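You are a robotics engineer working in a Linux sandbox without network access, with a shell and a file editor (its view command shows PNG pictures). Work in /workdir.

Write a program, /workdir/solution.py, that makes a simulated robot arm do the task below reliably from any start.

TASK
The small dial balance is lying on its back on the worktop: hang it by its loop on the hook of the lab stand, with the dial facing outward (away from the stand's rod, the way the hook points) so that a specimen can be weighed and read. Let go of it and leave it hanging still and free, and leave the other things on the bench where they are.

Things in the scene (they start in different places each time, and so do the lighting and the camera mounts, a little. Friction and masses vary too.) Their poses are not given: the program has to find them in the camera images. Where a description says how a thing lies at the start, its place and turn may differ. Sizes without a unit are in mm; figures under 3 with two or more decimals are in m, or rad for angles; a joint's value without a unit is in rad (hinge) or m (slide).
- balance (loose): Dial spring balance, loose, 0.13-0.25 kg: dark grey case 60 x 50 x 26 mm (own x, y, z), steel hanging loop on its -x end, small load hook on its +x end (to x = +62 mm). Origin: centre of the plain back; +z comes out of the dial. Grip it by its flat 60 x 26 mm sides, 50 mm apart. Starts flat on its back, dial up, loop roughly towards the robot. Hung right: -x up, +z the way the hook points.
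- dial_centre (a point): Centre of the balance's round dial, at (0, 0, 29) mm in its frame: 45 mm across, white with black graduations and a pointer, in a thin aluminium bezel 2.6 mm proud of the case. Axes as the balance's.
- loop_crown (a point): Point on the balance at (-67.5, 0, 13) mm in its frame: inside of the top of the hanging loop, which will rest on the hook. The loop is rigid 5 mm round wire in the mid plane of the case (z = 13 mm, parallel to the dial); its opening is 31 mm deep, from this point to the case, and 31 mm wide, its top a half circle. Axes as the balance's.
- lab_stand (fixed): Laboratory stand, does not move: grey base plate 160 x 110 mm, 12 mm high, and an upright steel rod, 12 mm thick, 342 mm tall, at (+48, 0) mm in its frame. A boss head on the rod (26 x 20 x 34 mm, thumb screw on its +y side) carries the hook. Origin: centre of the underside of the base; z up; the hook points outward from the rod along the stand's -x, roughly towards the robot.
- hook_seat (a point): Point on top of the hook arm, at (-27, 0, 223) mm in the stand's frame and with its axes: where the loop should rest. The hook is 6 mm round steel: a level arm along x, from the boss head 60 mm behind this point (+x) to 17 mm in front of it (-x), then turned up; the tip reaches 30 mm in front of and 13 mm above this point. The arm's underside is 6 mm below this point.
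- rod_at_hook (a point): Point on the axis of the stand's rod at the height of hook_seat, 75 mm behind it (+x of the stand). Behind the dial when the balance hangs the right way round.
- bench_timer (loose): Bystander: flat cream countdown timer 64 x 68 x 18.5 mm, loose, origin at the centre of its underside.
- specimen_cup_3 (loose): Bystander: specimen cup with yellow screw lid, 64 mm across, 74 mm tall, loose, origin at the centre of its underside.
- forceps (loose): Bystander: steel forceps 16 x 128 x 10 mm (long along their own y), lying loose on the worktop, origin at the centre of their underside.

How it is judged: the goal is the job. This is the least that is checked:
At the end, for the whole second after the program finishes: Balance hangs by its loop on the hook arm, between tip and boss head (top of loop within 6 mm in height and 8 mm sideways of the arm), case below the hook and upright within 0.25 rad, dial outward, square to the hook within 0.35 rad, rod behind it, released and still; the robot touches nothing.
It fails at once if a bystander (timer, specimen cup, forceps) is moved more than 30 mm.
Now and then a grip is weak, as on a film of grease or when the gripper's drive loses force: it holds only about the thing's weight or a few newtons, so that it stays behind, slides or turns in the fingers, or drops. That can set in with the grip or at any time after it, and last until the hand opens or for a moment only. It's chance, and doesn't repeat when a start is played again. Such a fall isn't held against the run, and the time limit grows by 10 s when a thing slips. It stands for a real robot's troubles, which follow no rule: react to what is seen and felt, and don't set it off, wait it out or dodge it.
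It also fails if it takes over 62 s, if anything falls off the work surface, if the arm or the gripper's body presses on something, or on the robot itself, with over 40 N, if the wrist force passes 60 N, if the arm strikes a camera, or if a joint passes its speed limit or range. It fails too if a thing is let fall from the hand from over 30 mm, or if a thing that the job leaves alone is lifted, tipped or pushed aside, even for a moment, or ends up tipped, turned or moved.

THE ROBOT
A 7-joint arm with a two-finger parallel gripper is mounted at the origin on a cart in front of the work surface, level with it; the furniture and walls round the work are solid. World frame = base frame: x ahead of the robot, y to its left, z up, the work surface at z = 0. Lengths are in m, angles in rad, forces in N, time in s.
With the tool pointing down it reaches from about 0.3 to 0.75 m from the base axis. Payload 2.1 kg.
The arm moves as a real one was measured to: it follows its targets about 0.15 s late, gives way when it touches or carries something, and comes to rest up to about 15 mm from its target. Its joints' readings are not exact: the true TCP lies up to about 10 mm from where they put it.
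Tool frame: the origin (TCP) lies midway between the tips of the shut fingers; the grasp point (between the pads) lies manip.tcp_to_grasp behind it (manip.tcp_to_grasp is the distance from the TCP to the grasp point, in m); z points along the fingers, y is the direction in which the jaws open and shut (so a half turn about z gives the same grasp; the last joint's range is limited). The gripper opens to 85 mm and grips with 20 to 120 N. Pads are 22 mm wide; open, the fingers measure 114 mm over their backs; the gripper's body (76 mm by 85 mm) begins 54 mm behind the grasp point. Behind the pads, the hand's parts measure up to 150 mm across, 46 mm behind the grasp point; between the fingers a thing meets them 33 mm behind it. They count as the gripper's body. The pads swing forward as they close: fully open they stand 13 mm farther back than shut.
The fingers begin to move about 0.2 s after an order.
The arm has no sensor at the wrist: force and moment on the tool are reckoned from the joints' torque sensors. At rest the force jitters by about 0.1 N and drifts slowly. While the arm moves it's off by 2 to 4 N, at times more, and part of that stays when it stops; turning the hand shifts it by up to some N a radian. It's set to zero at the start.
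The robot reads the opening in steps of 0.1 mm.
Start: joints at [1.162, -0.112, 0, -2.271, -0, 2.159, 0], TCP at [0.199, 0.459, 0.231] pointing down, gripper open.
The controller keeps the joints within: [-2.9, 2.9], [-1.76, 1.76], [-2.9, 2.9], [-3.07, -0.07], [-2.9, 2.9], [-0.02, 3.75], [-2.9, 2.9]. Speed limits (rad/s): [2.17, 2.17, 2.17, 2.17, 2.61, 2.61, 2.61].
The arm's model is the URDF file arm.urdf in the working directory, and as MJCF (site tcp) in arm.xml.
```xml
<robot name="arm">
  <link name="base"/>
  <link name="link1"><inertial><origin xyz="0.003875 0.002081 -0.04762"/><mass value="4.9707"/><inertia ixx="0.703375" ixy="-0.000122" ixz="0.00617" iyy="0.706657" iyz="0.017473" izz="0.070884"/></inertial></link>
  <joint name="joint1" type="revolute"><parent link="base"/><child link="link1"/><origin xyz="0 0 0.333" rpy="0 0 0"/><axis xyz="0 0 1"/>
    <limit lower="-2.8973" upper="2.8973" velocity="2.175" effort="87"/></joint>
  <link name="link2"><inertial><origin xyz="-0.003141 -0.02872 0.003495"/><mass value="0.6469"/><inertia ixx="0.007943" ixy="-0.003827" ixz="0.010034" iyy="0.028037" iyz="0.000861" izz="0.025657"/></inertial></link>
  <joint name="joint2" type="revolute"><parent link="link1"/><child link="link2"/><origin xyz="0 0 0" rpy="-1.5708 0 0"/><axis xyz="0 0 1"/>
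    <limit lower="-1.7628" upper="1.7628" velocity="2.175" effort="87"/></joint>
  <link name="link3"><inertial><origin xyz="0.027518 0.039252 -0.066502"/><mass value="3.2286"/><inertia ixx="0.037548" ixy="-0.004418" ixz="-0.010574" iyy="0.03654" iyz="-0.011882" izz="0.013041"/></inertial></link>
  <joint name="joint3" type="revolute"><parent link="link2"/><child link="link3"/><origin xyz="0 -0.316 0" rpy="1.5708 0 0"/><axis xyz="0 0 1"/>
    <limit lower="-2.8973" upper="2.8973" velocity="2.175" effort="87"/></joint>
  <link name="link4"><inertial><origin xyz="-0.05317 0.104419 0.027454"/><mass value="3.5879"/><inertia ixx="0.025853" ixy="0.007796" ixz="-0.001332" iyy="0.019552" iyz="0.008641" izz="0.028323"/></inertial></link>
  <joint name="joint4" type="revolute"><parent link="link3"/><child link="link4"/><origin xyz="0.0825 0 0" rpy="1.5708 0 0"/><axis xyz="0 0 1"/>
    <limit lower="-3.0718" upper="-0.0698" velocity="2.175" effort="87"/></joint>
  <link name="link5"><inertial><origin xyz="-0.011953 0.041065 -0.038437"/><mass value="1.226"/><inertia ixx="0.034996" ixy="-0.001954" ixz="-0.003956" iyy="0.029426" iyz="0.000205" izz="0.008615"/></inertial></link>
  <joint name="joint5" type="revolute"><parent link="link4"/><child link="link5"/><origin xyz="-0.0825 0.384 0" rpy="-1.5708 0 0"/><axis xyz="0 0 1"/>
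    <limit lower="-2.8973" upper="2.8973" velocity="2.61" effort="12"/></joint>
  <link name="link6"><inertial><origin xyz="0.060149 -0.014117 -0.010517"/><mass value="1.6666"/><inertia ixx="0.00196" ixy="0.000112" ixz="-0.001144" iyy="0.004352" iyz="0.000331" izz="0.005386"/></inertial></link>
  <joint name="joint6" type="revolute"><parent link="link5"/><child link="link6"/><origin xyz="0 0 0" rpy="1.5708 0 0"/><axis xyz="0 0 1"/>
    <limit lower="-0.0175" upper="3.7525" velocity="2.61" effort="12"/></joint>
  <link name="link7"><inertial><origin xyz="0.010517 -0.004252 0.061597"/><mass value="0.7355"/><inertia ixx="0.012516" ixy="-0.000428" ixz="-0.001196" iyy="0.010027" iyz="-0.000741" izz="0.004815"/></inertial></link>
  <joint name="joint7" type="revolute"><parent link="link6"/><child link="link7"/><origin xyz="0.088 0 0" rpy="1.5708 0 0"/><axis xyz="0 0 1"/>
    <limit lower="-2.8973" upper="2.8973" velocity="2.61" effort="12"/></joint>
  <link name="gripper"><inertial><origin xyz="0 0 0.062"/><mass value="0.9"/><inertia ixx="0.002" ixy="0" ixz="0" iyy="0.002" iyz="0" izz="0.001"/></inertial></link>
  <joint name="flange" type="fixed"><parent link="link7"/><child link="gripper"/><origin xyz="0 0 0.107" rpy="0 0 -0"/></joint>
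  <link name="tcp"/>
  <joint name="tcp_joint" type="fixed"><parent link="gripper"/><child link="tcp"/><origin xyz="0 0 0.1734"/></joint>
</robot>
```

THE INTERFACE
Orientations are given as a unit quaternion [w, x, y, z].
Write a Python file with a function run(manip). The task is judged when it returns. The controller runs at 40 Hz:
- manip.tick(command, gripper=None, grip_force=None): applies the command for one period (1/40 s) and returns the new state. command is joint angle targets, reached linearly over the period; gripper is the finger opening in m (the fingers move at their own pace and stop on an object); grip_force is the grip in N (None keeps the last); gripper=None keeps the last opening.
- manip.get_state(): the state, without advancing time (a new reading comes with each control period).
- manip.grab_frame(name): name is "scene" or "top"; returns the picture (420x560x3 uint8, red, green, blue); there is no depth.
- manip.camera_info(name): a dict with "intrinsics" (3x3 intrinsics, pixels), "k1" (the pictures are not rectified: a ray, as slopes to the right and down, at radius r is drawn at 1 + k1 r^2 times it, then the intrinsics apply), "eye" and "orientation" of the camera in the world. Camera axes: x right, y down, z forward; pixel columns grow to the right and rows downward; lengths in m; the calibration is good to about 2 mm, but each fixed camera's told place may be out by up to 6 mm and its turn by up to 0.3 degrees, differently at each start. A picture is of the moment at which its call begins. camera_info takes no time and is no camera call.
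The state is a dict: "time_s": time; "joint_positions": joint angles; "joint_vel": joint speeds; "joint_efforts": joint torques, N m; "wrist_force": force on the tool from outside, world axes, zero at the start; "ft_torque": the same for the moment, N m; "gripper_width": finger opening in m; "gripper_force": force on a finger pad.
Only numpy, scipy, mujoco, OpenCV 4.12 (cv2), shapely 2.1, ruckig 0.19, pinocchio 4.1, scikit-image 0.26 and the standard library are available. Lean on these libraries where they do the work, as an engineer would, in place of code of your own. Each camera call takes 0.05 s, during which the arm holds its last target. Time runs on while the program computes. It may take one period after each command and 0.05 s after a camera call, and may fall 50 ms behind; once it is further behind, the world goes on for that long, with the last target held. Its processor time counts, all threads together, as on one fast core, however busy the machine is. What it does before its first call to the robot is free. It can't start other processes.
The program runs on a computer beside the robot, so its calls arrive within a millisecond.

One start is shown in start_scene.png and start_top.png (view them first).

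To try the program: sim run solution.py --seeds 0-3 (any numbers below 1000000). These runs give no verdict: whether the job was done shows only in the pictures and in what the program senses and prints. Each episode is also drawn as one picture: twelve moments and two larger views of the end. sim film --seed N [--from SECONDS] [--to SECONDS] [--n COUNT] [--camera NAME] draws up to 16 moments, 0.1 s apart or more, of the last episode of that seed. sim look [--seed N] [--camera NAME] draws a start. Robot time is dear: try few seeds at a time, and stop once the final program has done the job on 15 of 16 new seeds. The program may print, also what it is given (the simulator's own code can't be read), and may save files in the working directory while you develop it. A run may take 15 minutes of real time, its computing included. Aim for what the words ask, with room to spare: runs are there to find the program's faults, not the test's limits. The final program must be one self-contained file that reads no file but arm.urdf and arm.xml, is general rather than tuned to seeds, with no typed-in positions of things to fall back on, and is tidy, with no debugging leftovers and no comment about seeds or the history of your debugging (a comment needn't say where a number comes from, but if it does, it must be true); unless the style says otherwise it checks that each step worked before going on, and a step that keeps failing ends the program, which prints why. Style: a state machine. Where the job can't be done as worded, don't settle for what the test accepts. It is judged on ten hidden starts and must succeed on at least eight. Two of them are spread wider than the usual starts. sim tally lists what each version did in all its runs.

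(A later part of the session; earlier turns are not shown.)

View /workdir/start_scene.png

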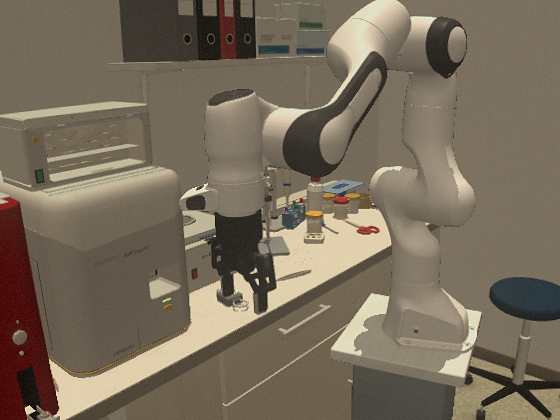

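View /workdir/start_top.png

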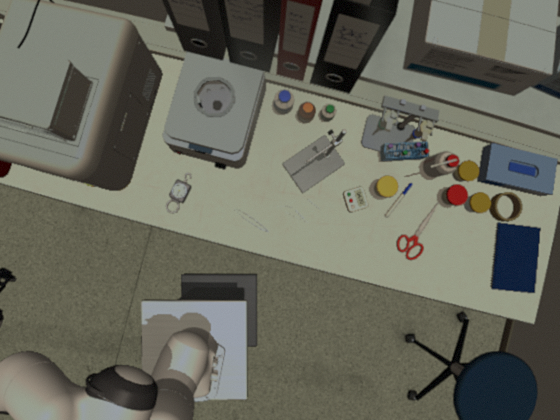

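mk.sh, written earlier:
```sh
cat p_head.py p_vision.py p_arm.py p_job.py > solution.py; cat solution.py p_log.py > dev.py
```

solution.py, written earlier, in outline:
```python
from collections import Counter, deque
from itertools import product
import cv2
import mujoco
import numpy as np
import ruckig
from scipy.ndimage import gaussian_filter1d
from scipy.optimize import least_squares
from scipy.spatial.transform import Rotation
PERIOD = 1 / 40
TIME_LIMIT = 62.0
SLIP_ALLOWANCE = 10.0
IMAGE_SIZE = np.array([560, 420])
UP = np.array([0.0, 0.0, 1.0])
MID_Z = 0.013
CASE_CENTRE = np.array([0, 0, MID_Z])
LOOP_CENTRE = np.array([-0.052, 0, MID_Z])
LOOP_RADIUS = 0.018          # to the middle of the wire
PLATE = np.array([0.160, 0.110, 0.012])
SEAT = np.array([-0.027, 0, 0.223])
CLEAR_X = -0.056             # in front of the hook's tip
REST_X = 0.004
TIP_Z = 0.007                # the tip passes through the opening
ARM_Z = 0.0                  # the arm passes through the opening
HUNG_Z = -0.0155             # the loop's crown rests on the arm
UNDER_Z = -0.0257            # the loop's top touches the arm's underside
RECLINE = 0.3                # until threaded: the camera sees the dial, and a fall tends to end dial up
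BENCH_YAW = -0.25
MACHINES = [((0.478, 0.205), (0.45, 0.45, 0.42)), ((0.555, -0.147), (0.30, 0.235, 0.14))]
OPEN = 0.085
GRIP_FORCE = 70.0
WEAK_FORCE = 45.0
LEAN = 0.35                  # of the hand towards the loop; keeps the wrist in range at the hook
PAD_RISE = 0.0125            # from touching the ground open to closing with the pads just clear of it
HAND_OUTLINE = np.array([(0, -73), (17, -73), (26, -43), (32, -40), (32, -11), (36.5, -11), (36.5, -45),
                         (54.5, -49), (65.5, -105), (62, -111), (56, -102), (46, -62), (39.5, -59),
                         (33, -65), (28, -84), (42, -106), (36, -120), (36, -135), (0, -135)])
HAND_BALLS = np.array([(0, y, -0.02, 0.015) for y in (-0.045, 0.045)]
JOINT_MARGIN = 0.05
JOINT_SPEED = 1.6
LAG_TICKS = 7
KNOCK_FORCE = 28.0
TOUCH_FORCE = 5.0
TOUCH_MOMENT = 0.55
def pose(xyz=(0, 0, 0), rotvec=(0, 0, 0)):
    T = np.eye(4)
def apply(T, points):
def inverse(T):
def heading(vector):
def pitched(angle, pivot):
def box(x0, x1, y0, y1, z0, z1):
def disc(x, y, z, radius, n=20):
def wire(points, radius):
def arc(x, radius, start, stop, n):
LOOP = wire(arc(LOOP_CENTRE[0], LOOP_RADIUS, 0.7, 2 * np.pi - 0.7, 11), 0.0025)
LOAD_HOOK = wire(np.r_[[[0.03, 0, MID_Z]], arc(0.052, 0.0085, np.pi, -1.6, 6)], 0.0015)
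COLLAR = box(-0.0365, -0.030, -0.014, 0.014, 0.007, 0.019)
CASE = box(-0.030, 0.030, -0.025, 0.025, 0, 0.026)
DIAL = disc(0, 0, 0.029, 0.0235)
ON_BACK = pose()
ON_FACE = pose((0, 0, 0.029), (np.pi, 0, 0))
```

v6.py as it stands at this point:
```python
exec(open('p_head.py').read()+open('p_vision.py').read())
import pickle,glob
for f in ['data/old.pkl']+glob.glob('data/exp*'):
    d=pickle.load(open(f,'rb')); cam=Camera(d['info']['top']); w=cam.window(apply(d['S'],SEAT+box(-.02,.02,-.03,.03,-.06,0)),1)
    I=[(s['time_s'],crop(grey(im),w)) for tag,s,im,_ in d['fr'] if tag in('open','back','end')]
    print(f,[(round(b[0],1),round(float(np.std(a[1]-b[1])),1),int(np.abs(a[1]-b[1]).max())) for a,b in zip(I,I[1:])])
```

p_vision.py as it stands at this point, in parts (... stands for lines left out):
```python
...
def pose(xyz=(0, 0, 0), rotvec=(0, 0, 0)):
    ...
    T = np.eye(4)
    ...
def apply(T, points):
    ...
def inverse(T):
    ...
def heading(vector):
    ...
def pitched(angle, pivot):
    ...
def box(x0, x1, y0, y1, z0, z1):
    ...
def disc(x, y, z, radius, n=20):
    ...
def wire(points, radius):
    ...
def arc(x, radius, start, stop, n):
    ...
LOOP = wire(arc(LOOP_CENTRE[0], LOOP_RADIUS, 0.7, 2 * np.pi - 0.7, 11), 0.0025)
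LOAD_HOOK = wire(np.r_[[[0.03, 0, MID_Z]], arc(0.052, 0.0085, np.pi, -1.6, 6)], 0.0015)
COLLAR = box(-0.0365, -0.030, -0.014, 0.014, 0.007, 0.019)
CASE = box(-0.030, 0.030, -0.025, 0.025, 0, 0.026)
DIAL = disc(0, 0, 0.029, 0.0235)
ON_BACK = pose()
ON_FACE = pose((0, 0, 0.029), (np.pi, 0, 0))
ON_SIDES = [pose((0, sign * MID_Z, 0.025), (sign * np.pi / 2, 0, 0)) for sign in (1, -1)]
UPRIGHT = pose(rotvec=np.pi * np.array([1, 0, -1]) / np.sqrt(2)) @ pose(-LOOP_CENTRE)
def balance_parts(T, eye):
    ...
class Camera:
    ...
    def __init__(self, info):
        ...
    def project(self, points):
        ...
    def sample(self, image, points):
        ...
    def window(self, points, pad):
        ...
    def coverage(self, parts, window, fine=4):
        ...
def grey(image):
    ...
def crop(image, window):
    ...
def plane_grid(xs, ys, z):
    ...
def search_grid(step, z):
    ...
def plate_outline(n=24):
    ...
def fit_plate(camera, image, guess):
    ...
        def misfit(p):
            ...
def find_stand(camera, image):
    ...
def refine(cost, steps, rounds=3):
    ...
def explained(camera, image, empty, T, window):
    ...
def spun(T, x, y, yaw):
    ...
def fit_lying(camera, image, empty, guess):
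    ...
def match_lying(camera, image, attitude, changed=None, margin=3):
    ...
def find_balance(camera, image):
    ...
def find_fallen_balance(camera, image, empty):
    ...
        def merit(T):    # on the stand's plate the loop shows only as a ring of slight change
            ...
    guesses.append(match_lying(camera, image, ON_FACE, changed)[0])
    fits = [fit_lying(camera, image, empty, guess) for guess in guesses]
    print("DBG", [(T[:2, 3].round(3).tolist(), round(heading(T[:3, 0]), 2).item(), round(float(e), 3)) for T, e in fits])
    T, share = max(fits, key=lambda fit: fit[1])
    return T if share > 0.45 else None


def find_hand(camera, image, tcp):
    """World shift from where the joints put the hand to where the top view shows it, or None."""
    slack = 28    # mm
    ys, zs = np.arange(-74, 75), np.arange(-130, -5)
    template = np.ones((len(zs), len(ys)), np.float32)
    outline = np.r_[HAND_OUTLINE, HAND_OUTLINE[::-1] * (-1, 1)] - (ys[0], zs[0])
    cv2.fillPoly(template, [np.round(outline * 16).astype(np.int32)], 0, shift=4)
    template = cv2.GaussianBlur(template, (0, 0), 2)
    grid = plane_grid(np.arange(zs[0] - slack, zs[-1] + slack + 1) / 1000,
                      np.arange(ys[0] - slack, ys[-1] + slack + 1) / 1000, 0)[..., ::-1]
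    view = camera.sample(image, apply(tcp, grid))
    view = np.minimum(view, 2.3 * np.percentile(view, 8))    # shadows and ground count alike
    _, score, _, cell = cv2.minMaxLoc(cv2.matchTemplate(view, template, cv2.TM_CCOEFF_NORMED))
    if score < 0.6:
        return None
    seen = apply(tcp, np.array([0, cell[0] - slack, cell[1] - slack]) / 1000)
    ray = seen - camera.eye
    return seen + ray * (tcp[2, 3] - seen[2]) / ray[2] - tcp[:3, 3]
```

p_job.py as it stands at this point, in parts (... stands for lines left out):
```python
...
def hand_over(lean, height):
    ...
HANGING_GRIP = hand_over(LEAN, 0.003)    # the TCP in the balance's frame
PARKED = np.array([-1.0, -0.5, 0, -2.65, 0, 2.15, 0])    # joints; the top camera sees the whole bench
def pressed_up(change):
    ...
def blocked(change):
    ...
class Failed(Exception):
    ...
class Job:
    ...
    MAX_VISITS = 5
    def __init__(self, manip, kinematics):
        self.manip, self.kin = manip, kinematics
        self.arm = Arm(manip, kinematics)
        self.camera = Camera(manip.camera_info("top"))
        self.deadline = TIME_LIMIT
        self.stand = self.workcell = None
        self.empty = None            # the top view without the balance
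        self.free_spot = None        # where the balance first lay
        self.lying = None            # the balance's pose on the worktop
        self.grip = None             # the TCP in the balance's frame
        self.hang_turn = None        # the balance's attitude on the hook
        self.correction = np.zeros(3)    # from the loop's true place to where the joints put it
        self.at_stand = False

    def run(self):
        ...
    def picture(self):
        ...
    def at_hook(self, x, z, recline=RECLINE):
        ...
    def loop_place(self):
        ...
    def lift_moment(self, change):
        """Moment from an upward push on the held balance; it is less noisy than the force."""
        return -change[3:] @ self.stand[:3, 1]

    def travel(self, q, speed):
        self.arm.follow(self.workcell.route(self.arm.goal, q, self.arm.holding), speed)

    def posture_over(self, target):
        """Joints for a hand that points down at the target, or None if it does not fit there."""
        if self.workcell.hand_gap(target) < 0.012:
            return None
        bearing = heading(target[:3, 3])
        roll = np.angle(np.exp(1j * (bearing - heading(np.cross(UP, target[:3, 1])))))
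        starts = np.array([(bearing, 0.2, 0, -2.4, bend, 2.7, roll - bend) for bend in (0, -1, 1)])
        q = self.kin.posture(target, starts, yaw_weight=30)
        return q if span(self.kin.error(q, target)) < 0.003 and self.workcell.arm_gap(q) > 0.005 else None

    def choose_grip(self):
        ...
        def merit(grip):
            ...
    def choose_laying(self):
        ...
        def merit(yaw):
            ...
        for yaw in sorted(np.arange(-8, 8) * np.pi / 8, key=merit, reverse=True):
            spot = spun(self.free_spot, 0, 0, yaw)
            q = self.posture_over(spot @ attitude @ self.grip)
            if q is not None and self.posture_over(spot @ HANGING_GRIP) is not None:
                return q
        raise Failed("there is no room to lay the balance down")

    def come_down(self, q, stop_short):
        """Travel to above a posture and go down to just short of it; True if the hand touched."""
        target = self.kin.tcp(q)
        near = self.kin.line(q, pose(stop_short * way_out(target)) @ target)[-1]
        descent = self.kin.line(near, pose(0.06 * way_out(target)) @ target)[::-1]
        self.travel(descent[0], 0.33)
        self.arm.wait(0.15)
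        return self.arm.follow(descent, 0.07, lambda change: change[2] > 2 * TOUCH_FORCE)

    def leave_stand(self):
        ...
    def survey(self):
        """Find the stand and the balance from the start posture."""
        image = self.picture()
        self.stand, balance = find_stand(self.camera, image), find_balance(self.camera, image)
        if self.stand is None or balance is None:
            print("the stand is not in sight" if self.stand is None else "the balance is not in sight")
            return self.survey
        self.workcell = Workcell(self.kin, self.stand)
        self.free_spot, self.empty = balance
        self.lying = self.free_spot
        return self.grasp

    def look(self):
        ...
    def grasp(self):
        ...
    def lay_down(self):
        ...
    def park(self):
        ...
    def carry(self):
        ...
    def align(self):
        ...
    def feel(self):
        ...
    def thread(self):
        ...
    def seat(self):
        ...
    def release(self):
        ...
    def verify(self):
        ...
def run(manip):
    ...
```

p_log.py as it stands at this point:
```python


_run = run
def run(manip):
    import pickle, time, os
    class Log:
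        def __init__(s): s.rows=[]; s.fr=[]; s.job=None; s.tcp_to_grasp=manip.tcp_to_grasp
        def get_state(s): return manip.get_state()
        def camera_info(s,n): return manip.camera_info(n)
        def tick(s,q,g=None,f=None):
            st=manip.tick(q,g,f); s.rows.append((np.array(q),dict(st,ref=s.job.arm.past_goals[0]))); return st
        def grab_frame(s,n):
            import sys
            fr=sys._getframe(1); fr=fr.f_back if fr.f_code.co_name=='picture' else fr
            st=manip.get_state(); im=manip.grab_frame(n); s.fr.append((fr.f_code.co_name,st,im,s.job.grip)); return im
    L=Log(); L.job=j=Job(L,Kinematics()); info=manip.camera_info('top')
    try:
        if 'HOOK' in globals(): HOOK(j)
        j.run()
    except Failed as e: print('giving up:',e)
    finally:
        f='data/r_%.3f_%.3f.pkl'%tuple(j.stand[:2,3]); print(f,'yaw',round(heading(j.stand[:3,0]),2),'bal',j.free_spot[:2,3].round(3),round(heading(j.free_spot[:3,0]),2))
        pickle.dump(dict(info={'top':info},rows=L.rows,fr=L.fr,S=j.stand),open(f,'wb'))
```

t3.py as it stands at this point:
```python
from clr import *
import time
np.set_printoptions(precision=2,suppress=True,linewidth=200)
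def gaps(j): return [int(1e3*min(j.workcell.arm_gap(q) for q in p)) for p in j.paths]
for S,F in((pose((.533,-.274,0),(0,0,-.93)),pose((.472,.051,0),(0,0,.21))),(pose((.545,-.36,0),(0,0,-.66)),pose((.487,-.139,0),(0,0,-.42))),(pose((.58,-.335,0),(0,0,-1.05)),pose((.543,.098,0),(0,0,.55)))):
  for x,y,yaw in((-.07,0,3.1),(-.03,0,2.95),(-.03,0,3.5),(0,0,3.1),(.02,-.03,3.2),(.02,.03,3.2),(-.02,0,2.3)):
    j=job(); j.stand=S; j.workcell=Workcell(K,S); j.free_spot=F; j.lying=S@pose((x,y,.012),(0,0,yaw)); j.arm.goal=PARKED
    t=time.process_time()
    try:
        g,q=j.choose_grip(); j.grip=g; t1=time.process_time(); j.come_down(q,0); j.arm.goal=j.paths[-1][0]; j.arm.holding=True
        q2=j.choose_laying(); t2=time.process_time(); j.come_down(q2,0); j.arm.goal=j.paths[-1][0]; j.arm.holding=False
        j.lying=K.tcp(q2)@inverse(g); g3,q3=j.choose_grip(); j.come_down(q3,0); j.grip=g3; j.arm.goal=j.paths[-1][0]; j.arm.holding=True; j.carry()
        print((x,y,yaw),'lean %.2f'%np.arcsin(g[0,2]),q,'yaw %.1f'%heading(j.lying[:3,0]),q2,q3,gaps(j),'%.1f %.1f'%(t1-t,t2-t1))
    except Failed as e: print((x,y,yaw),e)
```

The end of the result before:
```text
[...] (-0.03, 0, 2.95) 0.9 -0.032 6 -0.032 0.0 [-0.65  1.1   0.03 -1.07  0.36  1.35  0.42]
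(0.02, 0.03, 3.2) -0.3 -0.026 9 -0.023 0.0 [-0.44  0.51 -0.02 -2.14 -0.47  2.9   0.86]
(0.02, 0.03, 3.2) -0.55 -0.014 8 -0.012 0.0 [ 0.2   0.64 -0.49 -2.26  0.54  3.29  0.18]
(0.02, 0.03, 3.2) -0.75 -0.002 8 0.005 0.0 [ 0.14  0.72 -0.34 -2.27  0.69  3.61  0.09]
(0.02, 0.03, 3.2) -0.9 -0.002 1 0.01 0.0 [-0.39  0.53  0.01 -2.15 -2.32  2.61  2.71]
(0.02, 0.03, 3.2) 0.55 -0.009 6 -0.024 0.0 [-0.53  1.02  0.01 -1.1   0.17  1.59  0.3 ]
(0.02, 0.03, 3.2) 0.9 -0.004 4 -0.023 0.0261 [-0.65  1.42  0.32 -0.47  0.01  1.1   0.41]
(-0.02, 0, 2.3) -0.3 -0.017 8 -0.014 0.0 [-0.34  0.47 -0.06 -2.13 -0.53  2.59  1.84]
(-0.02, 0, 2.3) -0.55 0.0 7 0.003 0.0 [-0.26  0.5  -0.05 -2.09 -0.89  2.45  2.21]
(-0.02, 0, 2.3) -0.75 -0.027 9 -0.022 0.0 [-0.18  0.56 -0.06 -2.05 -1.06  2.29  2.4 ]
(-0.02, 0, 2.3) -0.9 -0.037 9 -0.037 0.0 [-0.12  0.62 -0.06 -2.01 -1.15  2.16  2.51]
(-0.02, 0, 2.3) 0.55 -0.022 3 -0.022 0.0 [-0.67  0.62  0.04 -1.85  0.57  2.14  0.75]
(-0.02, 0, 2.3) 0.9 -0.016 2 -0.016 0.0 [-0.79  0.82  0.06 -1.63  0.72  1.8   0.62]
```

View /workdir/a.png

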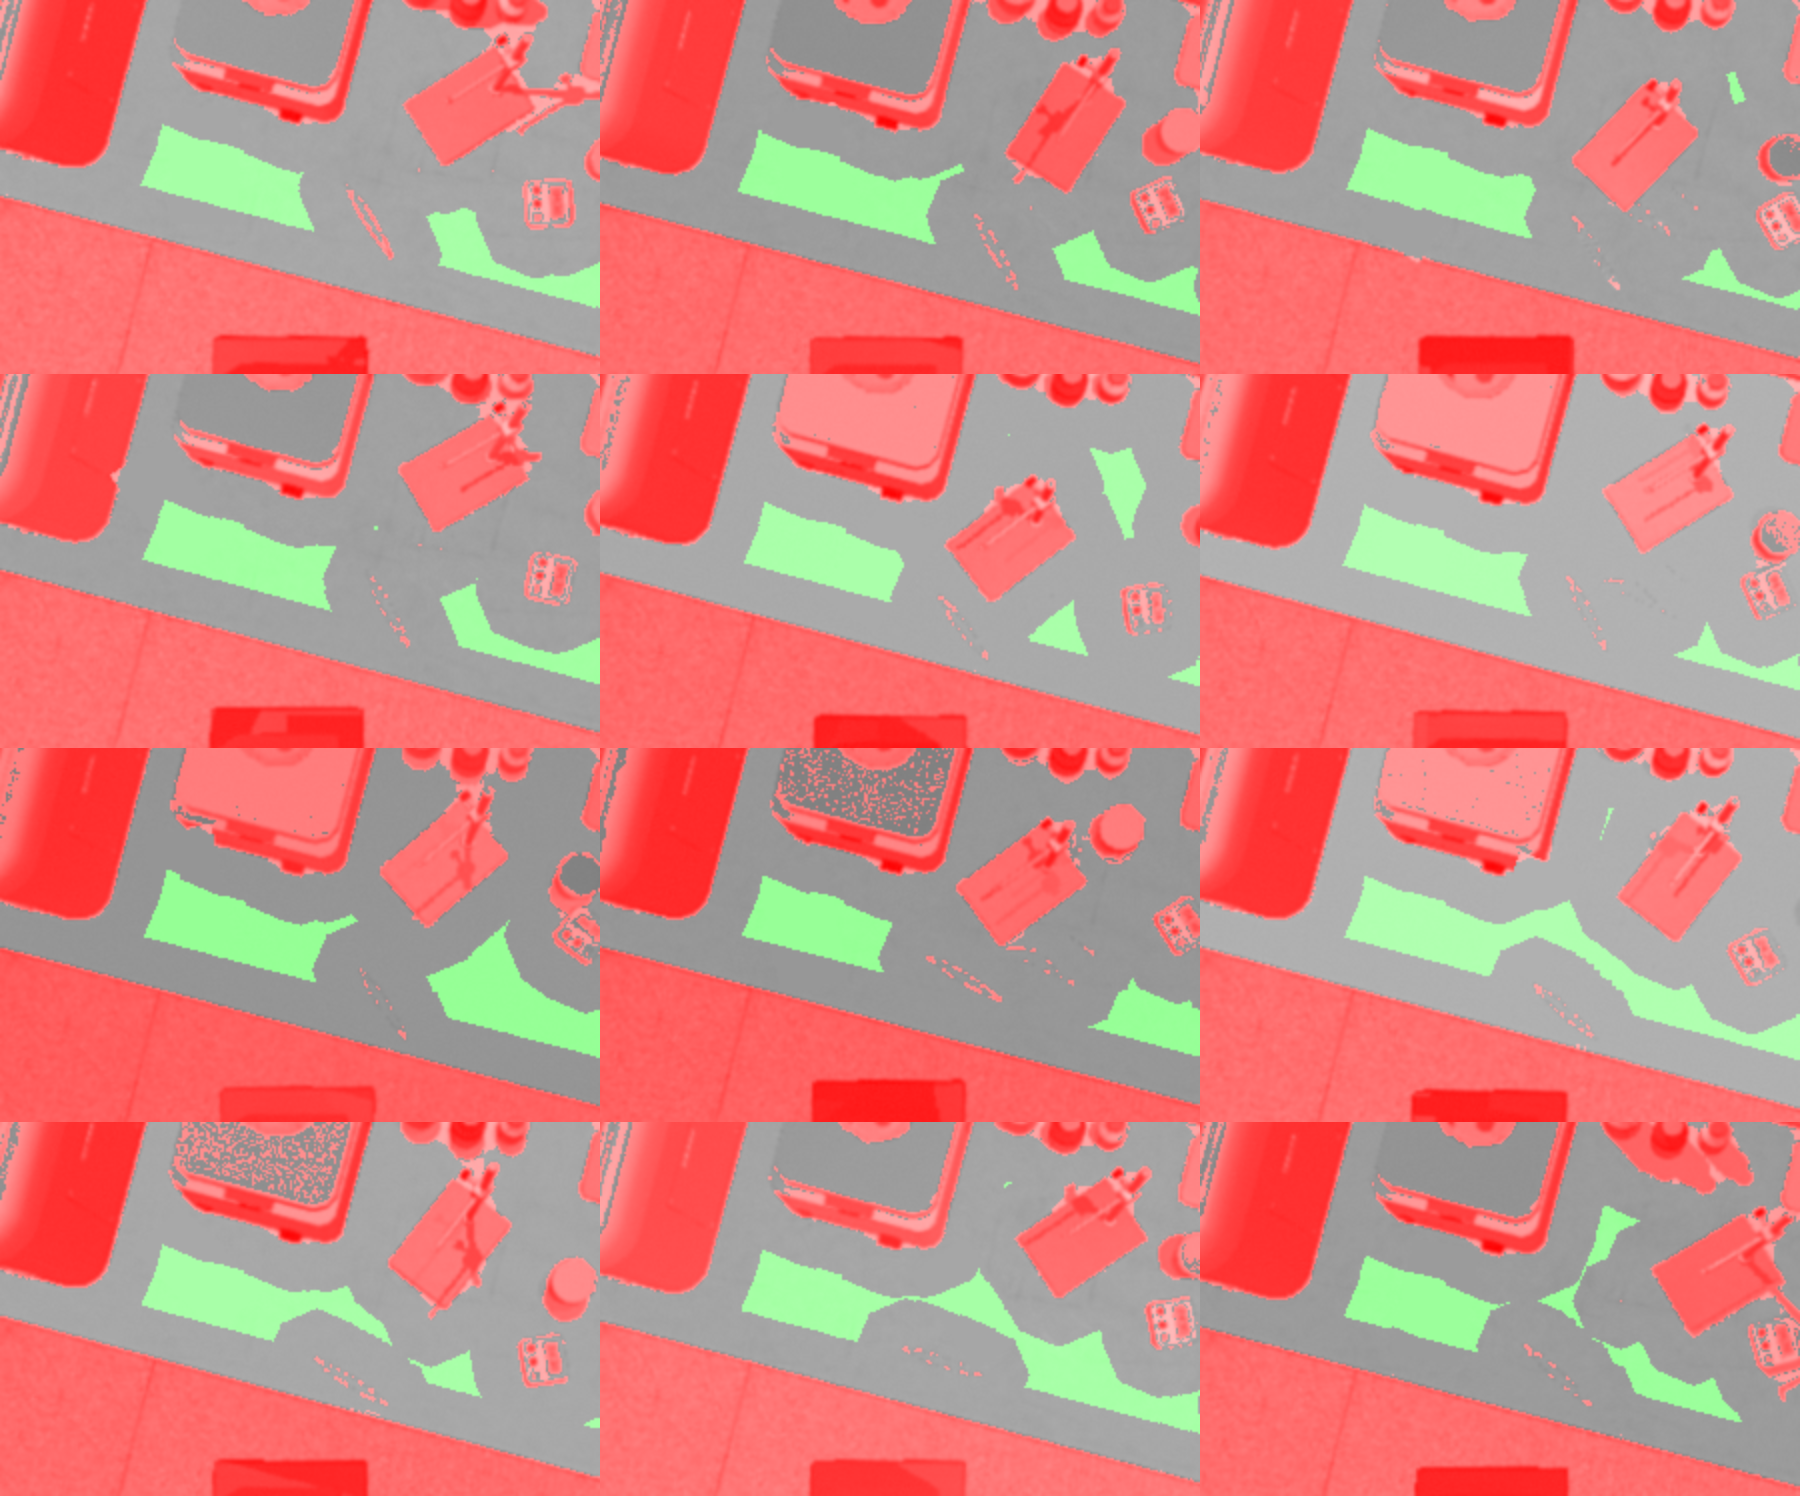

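```bash
cd /workdir; python3 - <<'E'
s=open('p_vision.py').read()
s=s.replace('''def find_hand(''','''def bare_spots(camera, empty, near):
    """Points of the worktop, around one that is known to be on it, with room for the balance."""
    step = 0.003
    grid, _ = search_grid(step, 0)
    flat = camera.sample(empty, grid)
    bare = np.abs(flat - cv2.medianBlur(flat.astype(np.uint8), 15)) < 0.045 * flat
    bare &= np.abs(flat / camera.sample(empty, near[None, None]) - 1) < 0.15
    room = cv2.distanceTransform(np.uint8(bare), cv2.DIST_L2, 3) * step
    good = (room > 0.08) & (np.linalg.norm(grid - near, axis=-1) < 0.2)
    return np.r_[[near], grid[::10, ::10][good[::10, ::10]]]


def find_hand(''')
open('p_vision.py','w').write(s)
s=open('p_job.py').read()
a=s.index("    def posture_over("); b=s.index("    def come_down(")
s=s[:a]+'''    def posture_over(self, target, least_gap):
        """Joints for a hand that points down at the target, or None if it does not fit there."""
        if self.workcell.hand_gap(target) < least_gap:
            return None
        bearing = heading(target[:3, 3])
        roll = np.angle(np.exp(1j * (bearing - heading(np.cross(UP, target[:3, 1])))))
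        starts = np.array([(bearing, 0.2, 0, -2.4, bend, 2.7, roll - bend) for bend in (0, -1, 1)])
        q = self.kin.posture(target, starts, yaw_weight=30)
        return q if span(self.kin.error(q, target)) < 0.003 and self.workcell.arm_gap(q) > 0 else None

    def choose_grip(self):
        """(grip, joints): the grip for hanging if it fits, else one to lay the balance elsewhere."""
        on_back = self.lying[2, 2] > 0.5
        q = self.posture_over(self.lying @ HANGING_GRIP, 0.012) if on_back else None
        if q is not None:
            return HANGING_GRIP, q
        attitude, height = (ON_BACK, 0.007) if on_back else (ON_SIDES[int(self.lying[2, 1] < 0)], 0.024)
        grips = [inverse(attitude) @ pose((-0.015 * lean, 0, 0)) @ hand_over(lean, height) @ pose(rotvec=spin * UP)
                 for lean in np.linspace(-0.9, 0.9, 13) for spin in (0, np.pi)]

        def merit(grip):
            tcp = self.lying @ grip
            facing = np.cos(heading(tcp[:3, 0]) - heading(tcp[:3, 3]))
            return min(self.workcell.hand_gap(tcp), 0.025) - 0.04 * tcp[2, 2] + 0.002 * facing
        for grip in sorted(grips, key=merit, reverse=True):
            q = self.posture_over(self.lying @ grip, 0)
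            if q is not None:
                return grip, q
        raise Failed("the hand cannot reach the balance where it lies")

    def choose_laying(self):
        """Joints that put the balance on bare worktop, turned so that the hanging grip fits."""
        grip = self.grip
        if self.lying[2, 2] < 0.5:    # taken from its side: leant past the tipping point
            sign = np.sign(self.lying[2, 1])
            edge = np.array([0, -sign * 0.025, 0])
            grip = pose(edge, (sign * 0.9, 0, 0)) @ pose(-edge) @ grip

        def merit(spot):
            gaps = [self.workcell.gap(apply(spot @ g, HAND_BALLS[:, :3]), HAND_BALLS[:, 3])
                    for g in (grip, HANGING_GRIP)]
            ends = self.workcell.gap(apply(spot, [(-0.072, 0, MID_Z), (0.062, 0, MID_Z)]), 0)
            return min(*gaps, ends, 0.05) - 0.004 * abs(heading(spot[:3, 0]))
        spots = [pose(point, yaw * UP) for point in bare_spots(self.camera, self.empty, self.first_place)
                 for yaw in np.arange(-6, 6) * np.pi / 6]
        for spot in sorted(spots, key=merit, reverse=True)[:30]:
            q = self.posture_over(spot @ grip, 0.012)
            if q is not None and self.posture_over(spot @ HANGING_GRIP, 0.02) is not None:
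                return q
        raise Failed("there is no room to lay the balance down")

'''+s[b:]
s=s.replace("self.free_spot = None        # where the balance first lay","self.first_place = None      # where the balance lay at the start")
s=s.replace("""        self.free_spot, self.empty = balance
        self.lying = self.free_spot""","""        self.lying, self.empty = balance
        self.first_place = self.lying[:3, 3]""")
s=s.replace("lambda change: change[2] > 2 * TOUCH_FORCE)","lambda change: np.linalg.norm(change[:3]) > 2 * TOUCH_FORCE)")
open('p_job.py','w').write(s)
s=open('p_log.py').read().replace("j.free_spot[:2,3].round(3),round(heading(j.free_spot[:3,0]),2)","j.first_place.round(3)");open('p_log.py','w').write(s)
s=open('t3.py').read().replace("j.free_spot=F;","j.first_place=F[:3,3]; j.camera=cam; j.empty=E;").replace("def gaps","import pickle,glob\nc,im=pickle.load(open(sorted(glob.glob('data/start*'))[7],'rb'))['top']; cam=Camera(c); E=find_balance(cam,grey(im[0]))[1]\ndef gaps").replace("'yaw %.1f'","j.lying[:2,3],'yaw %.1f'").replace("(-.02,0,2.3))","(-.02,0,2.3),(-.12,0,'s0'),(-.12,-.05,'s1'))").replace("j.lying=S@pose((x,y,.012),(0,0,yaw))","j.lying=S@pose((x,y,.012),(0,0,yaw)) if type(yaw)!=str else S@pose((x,y,0),(0,0,1.2))@ON_SIDES[int(yaw[1])]").replace("j.lying=K.tcp(q2)@inverse(g);","X=K.tcp(q2)@inverse(g); j.lying=pose((*X[:2,3],0),heading(X[:3,0])*UP);")
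open('t3.py','w').write(s)
E
sh mk.sh; OMP_NUM_THREADS=1 python3 t3.py
```

```text
(-0.07, 0, 3.1) lean -0.45 [-0.43  0.34 -0.04 -2.38 -1.48  2.94  1.94] [ 0.45 -0.  ] yaw -1.6 [-0.19  0.3   0.03 -2.44  0.79  2.51 -2.43] [ 0.15  0.29 -0.06 -2.48 -0.71  2.62  2.31] [20, 20, 20, 55, 53, 53, 53] 0.1 0.3
(-0.03, 0, 2.95) lean -0.60 [-0.38  0.4  -0.03 -2.29 -1.63  2.78  2.26] [ 0.45 -0.03] yaw -2.1 [-0.28  0.27  0.03 -2.53  1.34  2.56 -2.54] [ 0.06  0.33 -0.03 -2.37 -0.46  2.46  2.53] [8, 8, 8, 69, 53, 51, 53] 0.1 0.3
(-0.03, 0, 3.5) lean -0.60 [-0.25  0.49 -0.14 -2.55  0.13  3.63  0.09] [ 0.45 -0.03] yaw -2.1 [-0.28  0.27  0.03 -2.53  1.34  2.56 -2.54] [ 0.06  0.33 -0.03 -2.37 -0.46  2.46  2.53] [52, 37, 52, 69, 53, 51, 53] 0.1 0.3
(0, 0, 3.1) lean -0.60 [ 0.08  0.62 -0.23 -2.22  1.32  3.47 -0.49] [ 0.45 -0.03] yaw -2.1 [-0.28  0.27  0.03 -2.53  1.34  2.56 -2.54] [ 0.06  0.33 -0.03 -2.37 -0.46  2.46  2.53] [20, 15, 20, 69, 53, 51, 53] 0.1 0.2
(0.02, -0.03, 3.2) lean -0.75 [-0.57  0.46  0.05 -2.21 -2.35  2.79  2.62] [ 0.45 -0.03] yaw -2.1 [-0.38  0.32  0.03 -2.52  1.41  2.4  -2.69] [ 0.06  0.33 -0.03 -2.37 -0.46  2.46  2.53] [46, 25, 33, 61, 53, 51, 53] 0.1 0.3
(0.02, 0.03, 3.2) lean -0.60 [ 0.25  0.65 -0.54 -2.32  0.34  3.37 -2.74] [ 0.45 -0.03] yaw -2.1 [-0.28  0.27  0.03 -2.53  1.34  2.56  0.6 ] [ 0.06  0.33 -0.03 -2.37 -0.46  2.46  2.53] [4, 4, 4, 69, 53, 51, 53] 0.1 0.3
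(-0.02, 0, 2.3) lean -0.45 [-0.29  0.48 -0.05 -2.11 -0.77  2.51 -1.06] [ 0.45 -0.  ] yaw -1.6 [-0.19  0.3   0.03 -2.44  0.79  2.51  0.71] [ 0.13  0.29 -0.04 -2.48 -0.72  2.61  2.32] [-5, 3, 2, 55, 53, 53, 53] 0.1 0.3
(-0.12, 0, 's0') lean 0.45 [-0.36  0.25  0.02 -2.5   1.52  2.9  -2.08] [0.47 0.04] yaw -0.0 [ 0.29  0.27  0.04 -2.53 -1.55  2.4   1.59] [ 0.2   0.31 -0.06 -2.72  0.14  3.38  0.  ] [55, 35, 47, 62, 65, 92, 54] 0.1 0.3
(-0.12, -0.05, 's1') lean 0.30 [-0.4   0.2  -0.01 -2.58  1.02  2.92 -1.67] [0.47 0.06] yaw 0.0 [-0.08  0.26  0.02 -2.52  1.53  2.49 -1.37] [ 0.27  0.32 -0.06 -2.71  0.25  3.37 -0.04] [69, 50, 61, 82, 76, 74, 54] 0.1 0.3
(-0.07, 0, 3.1) lean -0.45 [-0.39  0.44 -0.11 -2.45  0.28  3.33 -0.06] [ 0.45 -0.  ] yaw -1.6 [-0.19  0.3   0.03 -2.44  0.79  2.51 -2.43] [ 0.15  0.29 -0.06 -2.48 -0.71  2.62  2.31] [32, 32, 32, 55, 53, 53, 53] 0.1 0.3
(-0.03, 0, 2.95) lean -0.60 [-0.07  0.59 -0.43 -2.38  0.1   3.48  0.39] [ 0.45 -0.  ] yaw -1.6 [-0.28  0.35  0.04 -2.38  0.87  2.36 -2.56] [ 0.13  0.29 -0.04 -2.48 -0.72  2.61  2.32] [50, 31, 44, 44, 44, 53, 53] 0.1 0.3
(-0.03, 0, 3.5) lean -0.60 [-1.08  0.59  0.4  -2.38 -0.17  3.47 -0.32] [ 0.45 -0.  ] yaw -1.6 [-0.28  0.35  0.04 -2.38  0.87  2.36 -2.56] [ 0.13  0.29 -0.04 -2.48 -0.72  2.61  2.32] [51, 41, 44, 44, 44, 53, 53] 0.1 0.3
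(0, 0, 3.1) lean -0.75 [-0.8   0.57  0.18 -2.01 -2.63  2.93  2.61] [ 0.45 -0.  ] yaw -1.6 [-0.36  0.42  0.04 -2.32  0.92  2.22 -2.66] [ 0.13  0.29 -0.04 -2.48 -0.72  2.61  2.32] [54, 32, 39, 39, 39, 53, 53] 0.1 0.3
(0.02, -0.03, 3.2) lean -0.75 [-0.31  0.63 -0.27 -1.93  2.71  2.98 -2.56] [ 0.45 -0.  ] yaw -1.6 [-0.36  0.42  0.04 -2.32  0.92  2.22 -2.66] [ 0.13  0.29 -0.04 -2.48 -0.72  2.61  2.32] [46, 11, 39, 39, 39, 53, 53] 0.1 0.3
(0.02, 0.03, 3.2) lean -0.90 [-1.24  0.73  0.65 -2.06 -2.76  2.67  2.4 ] [ 0.45 -0.03] yaw -2.1 [-0.83  0.42  0.39 -2.49  1.35  2.37 -2.77] [ 0.06  0.33 -0.03 -2.37 -0.46  2.46  2.53] [62, 22, 62, 72, 53, 51, 53] 0.1 0.3
(-0.02, 0, 2.3) lean -0.60 [-0.41  0.54 -0.07 -2.06 -1.19  2.63  2.09] [ 0.45 -0.  ] yaw -1.6 [-0.28  0.35  0.04 -2.38  0.87  2.36 -2.56] [ 0.13  0.29 -0.04 -2.48 -0.72  2.61  2.32] [52, 22, 30, 44, 44, 53, 53] 0.1 0.2
(-0.12, 0, 's0') lean 0.30 [-0.62  0.34  0.01 -2.34  0.7   2.71  1.35] [ 0.45 -0.04] yaw 0.0 [ 1.67  1.08 -1.06 -2.63  1.08  2.91  2.75] [-0.17  0.28  0.03 -2.78 -0.16  3.42  0.01] [41, 41, 41, 89, -25, 104, 63] 0.1 0.2
(-0.12, -0.05, 's1') lean 0.30 [-0.81  0.34  0.09 -2.33  0.62  2.69 -1.82] [ 0.45 -0.02] yaw 0.0 [-0.31  0.25  0.02 -2.54  1.34  2.41 -1.4 ] [-0.14  0.28  0.08 -2.79  0.    3.42 -0.07] [68, 50, 65, 95, 106, 109, 63] 0.1 0.3
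(-0.07, 0, 3.1) lean -0.45 [-0.47  0.47 -0.01 -2.19 -1.16  2.87  1.71] [ 0.45 -0.  ] yaw -1.6 [-0.19  0.3   0.03 -2.44  0.79  2.51 -2.43] [ 0.15  0.29 -0.06 -2.48 -0.71  2.62  2.31] [32, 32, 13, 55, 53, 53, 50] 0.1 0.2
(-0.03, 0, 2.95) lean -0.60 [-0.38  0.54 -0.07 -2.07 -1.34  2.75  2.04] [ 0.45 -0.  ] yaw -1.6 [-0.28  0.35  0.04 -2.38  0.87  2.36 -2.56] [ 0.13  0.29 -0.04 -2.48 -0.72  2.61  2.32] [30, 24, 4, 44, 44, 53, 50] 0.1 0.3
(-0.03, 0, 3.5) lean -0.60 [-0.26  0.59 -0.12 -2.3   0.4   3.48 -0.07] [ 0.45 -0.  ] yaw -1.6 [-0.28  0.35  0.04 -2.38  0.87  2.36 -2.56] [ 0.13  0.29 -0.04 -2.48 -0.72  2.61  2.32] [49, 41, 44, 44, 44, 53, 50] 0.1 0.3
(0, 0, 3.1) lean -0.75 [-0.44  0.58 -0.04 -2.02 -1.81  2.74  2.33] [ 0.45 -0.  ] yaw -1.6 [-0.36  0.42  0.04 -2.32  0.92  2.22 -2.66] [ 0.13  0.29 -0.04 -2.48 -0.72  2.61  2.32] [37, 30, 5, 39, 39, 53, 50] 0.1 0.3
(0.02, -0.03, 3.2) lean -0.75 [-0.13  0.76 -0.19 -2.11  0.92  3.6  -0.22] [ 0.45 -0.  ] yaw -1.6 [-0.36  0.42  0.04 -2.32  0.92  2.22 -2.66] [ 0.13  0.29 -0.04 -2.48 -0.72  2.61  2.32] [47, 14, 39, 39, 39, 53, 50] 0.1 0.3
(0.02, 0.03, 3.2) lean -0.75 [-0.44  0.65 -0.04 -1.91 -1.83  2.81  2.25] [ 0.45 -0.  ] yaw -1.6 [-0.36  0.42  0.04 -2.32  0.92  2.22 -2.66] [ 0.13  0.29 -0.04 -2.48 -0.72  2.61  2.32] [33, 9, -2, 39, 39, 53, 50] 0.1 0.3
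(-0.02, 0, 2.3) lean -0.60 [-0.27  0.68 -0.06 -1.78 -0.79  2.29  2.16] [ 0.45 -0.  ] yaw -1.6 [-0.28  0.35  0.04 -2.38  0.87  2.36 -2.56] [ 0.13  0.29 -0.04 -2.48 -0.72  2.61  2.32] [24, 15, -5, 44, 44, 53, 50] 0.1 0.3
(-0.12, 0, 's0') lean 0.45 [-0.44  0.38  0.06 -2.31  1.31  2.93 -1.8 ] [ 0.45 -0.04] yaw -0.0 [ 0.13  0.21 -0.01 -2.64 -1.8   2.47  1.66] [-0.17  0.28  0.03 -2.78 -0.16  3.42  0.01] [50, 35, 50, 100, 67, 104, 50] 0.1 0.3
(-0.12, -0.05, 's1') lean 0.30 [-0.53  0.33  0.06 -2.4   0.76  2.92 -1.36] [ 0.45 -0.02] yaw 0.0 [-0.31  0.25  0.02 -2.54  1.34  2.41 -1.4 ] [-0.14  0.28  0.08 -2.79  0.    3.42 -0.07] [69, 50, 69, 95, 106, 109, 49] 0.1 0.3
```

```bash
cd /workdir; cat > t5.py <<'E'
from solution import *
import pickle,glob,time,sys,os
K=Kinematics()
def seen_as(camera,image,T):
    window=camera.window(apply(T,CASE),4); parts=balance_parts(T,camera.eye)
    shares=camera.coverage(parts,window)
    core=camera.coverage([(0,[apply(T,CASE*(1,.8,1))])],window)[...,1]>.6
    template=(shares@np.array([.7]+[s for s,_ in parts])).astype(np.float32)
    low,high=window; big=crop(image,(low-6,high+6))
    r=np.nan_to_num(cv2.matchTemplate(big,template,cv2.TM_CCOEFF_NORMED,mask=core.astype(np.uint8)))
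    return r
def corr(camera,image,T):
    window=camera.window(apply(T,CASE),2); parts=balance_parts(T,camera.eye)
    core=camera.coverage([(0,[apply(T,CASE*(1,.8,1))])],window)[...,1]>.6
    template=camera.coverage(parts,window)[core]@np.array([.7]+[s for s,_ in parts])
    return np.corrcoef(template,crop(image,window)[core])[0,1]
L=[]
for f in sorted(glob.glob('data/'+sys.argv[1]+'_*')):
    d=pickle.load(open(f,'rb')); cam=Camera(d['info']['top'])
    for tag,s,im,G in d['fr']:
        if tag!='align': continue
        tcp=K.tcp(s['joint_positions']); g=grey(im); sh=find_hand(cam,g,tcp); T=pose(sh-(0,0,.006))@tcp@inverse(HANGING_GRIP)
        ps=np.arange(-.9,.61,.1); ds=np.arange(-.014,.0141,.002)
        R=np.array([[corr(cam,g,T@pose((0,0,dz))@pitched(p,CASE_CENTRE)) for dz in ds] for p in ps]); i,k=np.unravel_index(R.argmax(),R.shape)
        print(f,'pitch0 %.2f'%np.arcsin(T[2,2]),'turn %.1f dz %.0f'%(ps[i],ds[k]*1e3),(R.max(1)*100).astype(int))
        gr=apply(d['S'],SEAT+(-.085,0,-.04)+plane_grid(np.linspace(.06,-.06,300),np.linspace(.06,-.06,300),0))
        L.append(cv2.convertScaleAbs(cam.sample(im,gr)[...,::-1],alpha=1.4))
while len(L)%6:L.append(L[0]*0)
cv2.imwrite('a.png',np.vstack([np.hstack(L[i:i+6]) for i in range(0,len(L),6)]))
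E
OMP_NUM_THREADS=1 python3 t5.py '[dt]'
```

View /workdir/a.png

```text
data/d_0.533_-0.274.pkl pitch0 0.29 turn 0.6 dz 14 [27 34 42 49 50 47 43 43 46 53 59 45 41 48 44 68]
data/d_0.545_-0.360.pkl pitch0 0.30 turn 0.4 dz 12 [38 39 40 41 41 39 35 26 26 30 41 48 48 56 30 36]
data/d_0.555_-0.315.pkl pitch0 0.31 turn -0.0 dz 14 [38 44 49 53 52 52 58 67 78 83 79 68 25 45 32 75]
data/t_0.517_-0.294.pkl pitch0 0.00 turn -0.4 dz 14 [64 68 71 75 80 81 78 65 57 24 59 65 71 63 58 52]
Traceback (most recent call last):
  File "/workdir/t5.py", line 22, in <module>
    tcp=K.tcp(s['joint_positions']); g=grey(im); sh=find_hand(cam,g,tcp); T=pose(sh-(0,0,.006))@tcp@inverse(HANGING_GRIP)
                                                                                 ~~^~~~~~~~~~~
TypeError: unsupported operand type(s) for -: 'NoneType' and 'tuple'
```

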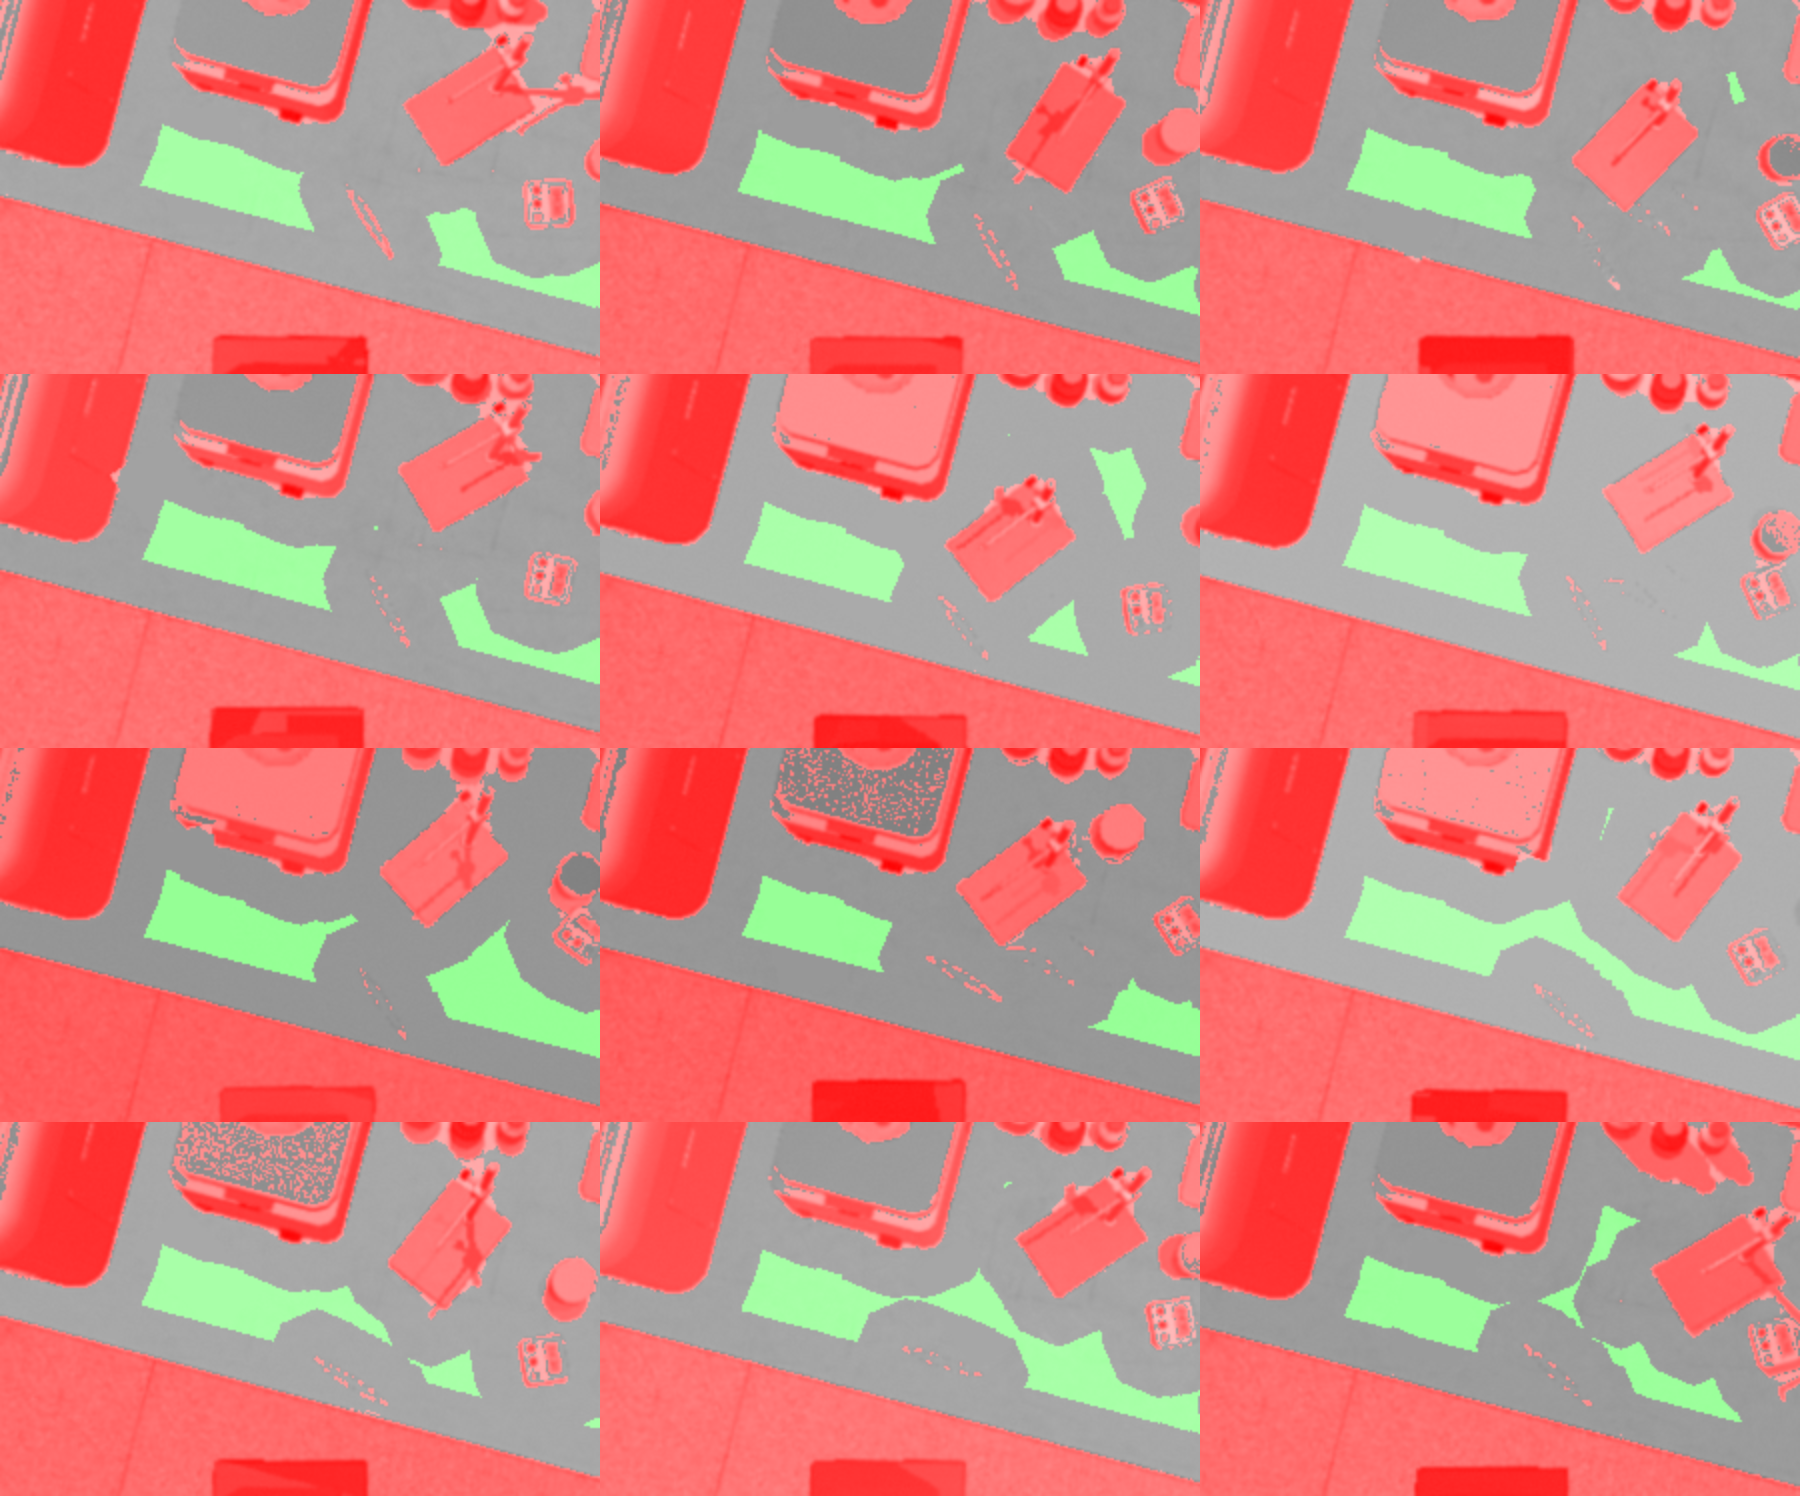

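```bash
cd /workdir; sed -i 's/sh=find_hand(cam,g,tcp); T=/sh=find_hand(cam,g,tcp)\n        if sh is None: continue\n        T=/' t5.py; OMP_NUM_THREADS=1 python3 t5.py '[dt]'
```

View /workdir/a.png

```text
data/d_0.533_-0.274.pkl pitch0 0.29 turn 0.6 dz 14 [27 34 42 49 50 47 43 43 46 53 59 45 41 48 44 68]
data/d_0.545_-0.360.pkl pitch0 0.30 turn 0.4 dz 12 [38 39 40 41 41 39 35 26 26 30 41 48 48 56 30 36]
data/d_0.555_-0.315.pkl pitch0 0.31 turn -0.0 dz 14 [38 44 49 53 52 52 58 67 78 83 79 68 25 45 32 75]
data/t_0.517_-0.294.pkl pitch0 0.00 turn -0.4 dz 14 [64 68 71 75 80 81 78 65 57 24 59 65 71 63 58 52]
data/t_0.546_-0.340.pkl pitch0 0.01 turn 0.4 dz 14 [38 44 47 45 43 47 53 54 43 32 36 27 42 74 73 73]
data/t_0.564_-0.306.pkl pitch0 0.00 turn 0.2 dz -6 [49 54 56 62 65 72 77 72 68 25 61 81 74 74 65 49]
```

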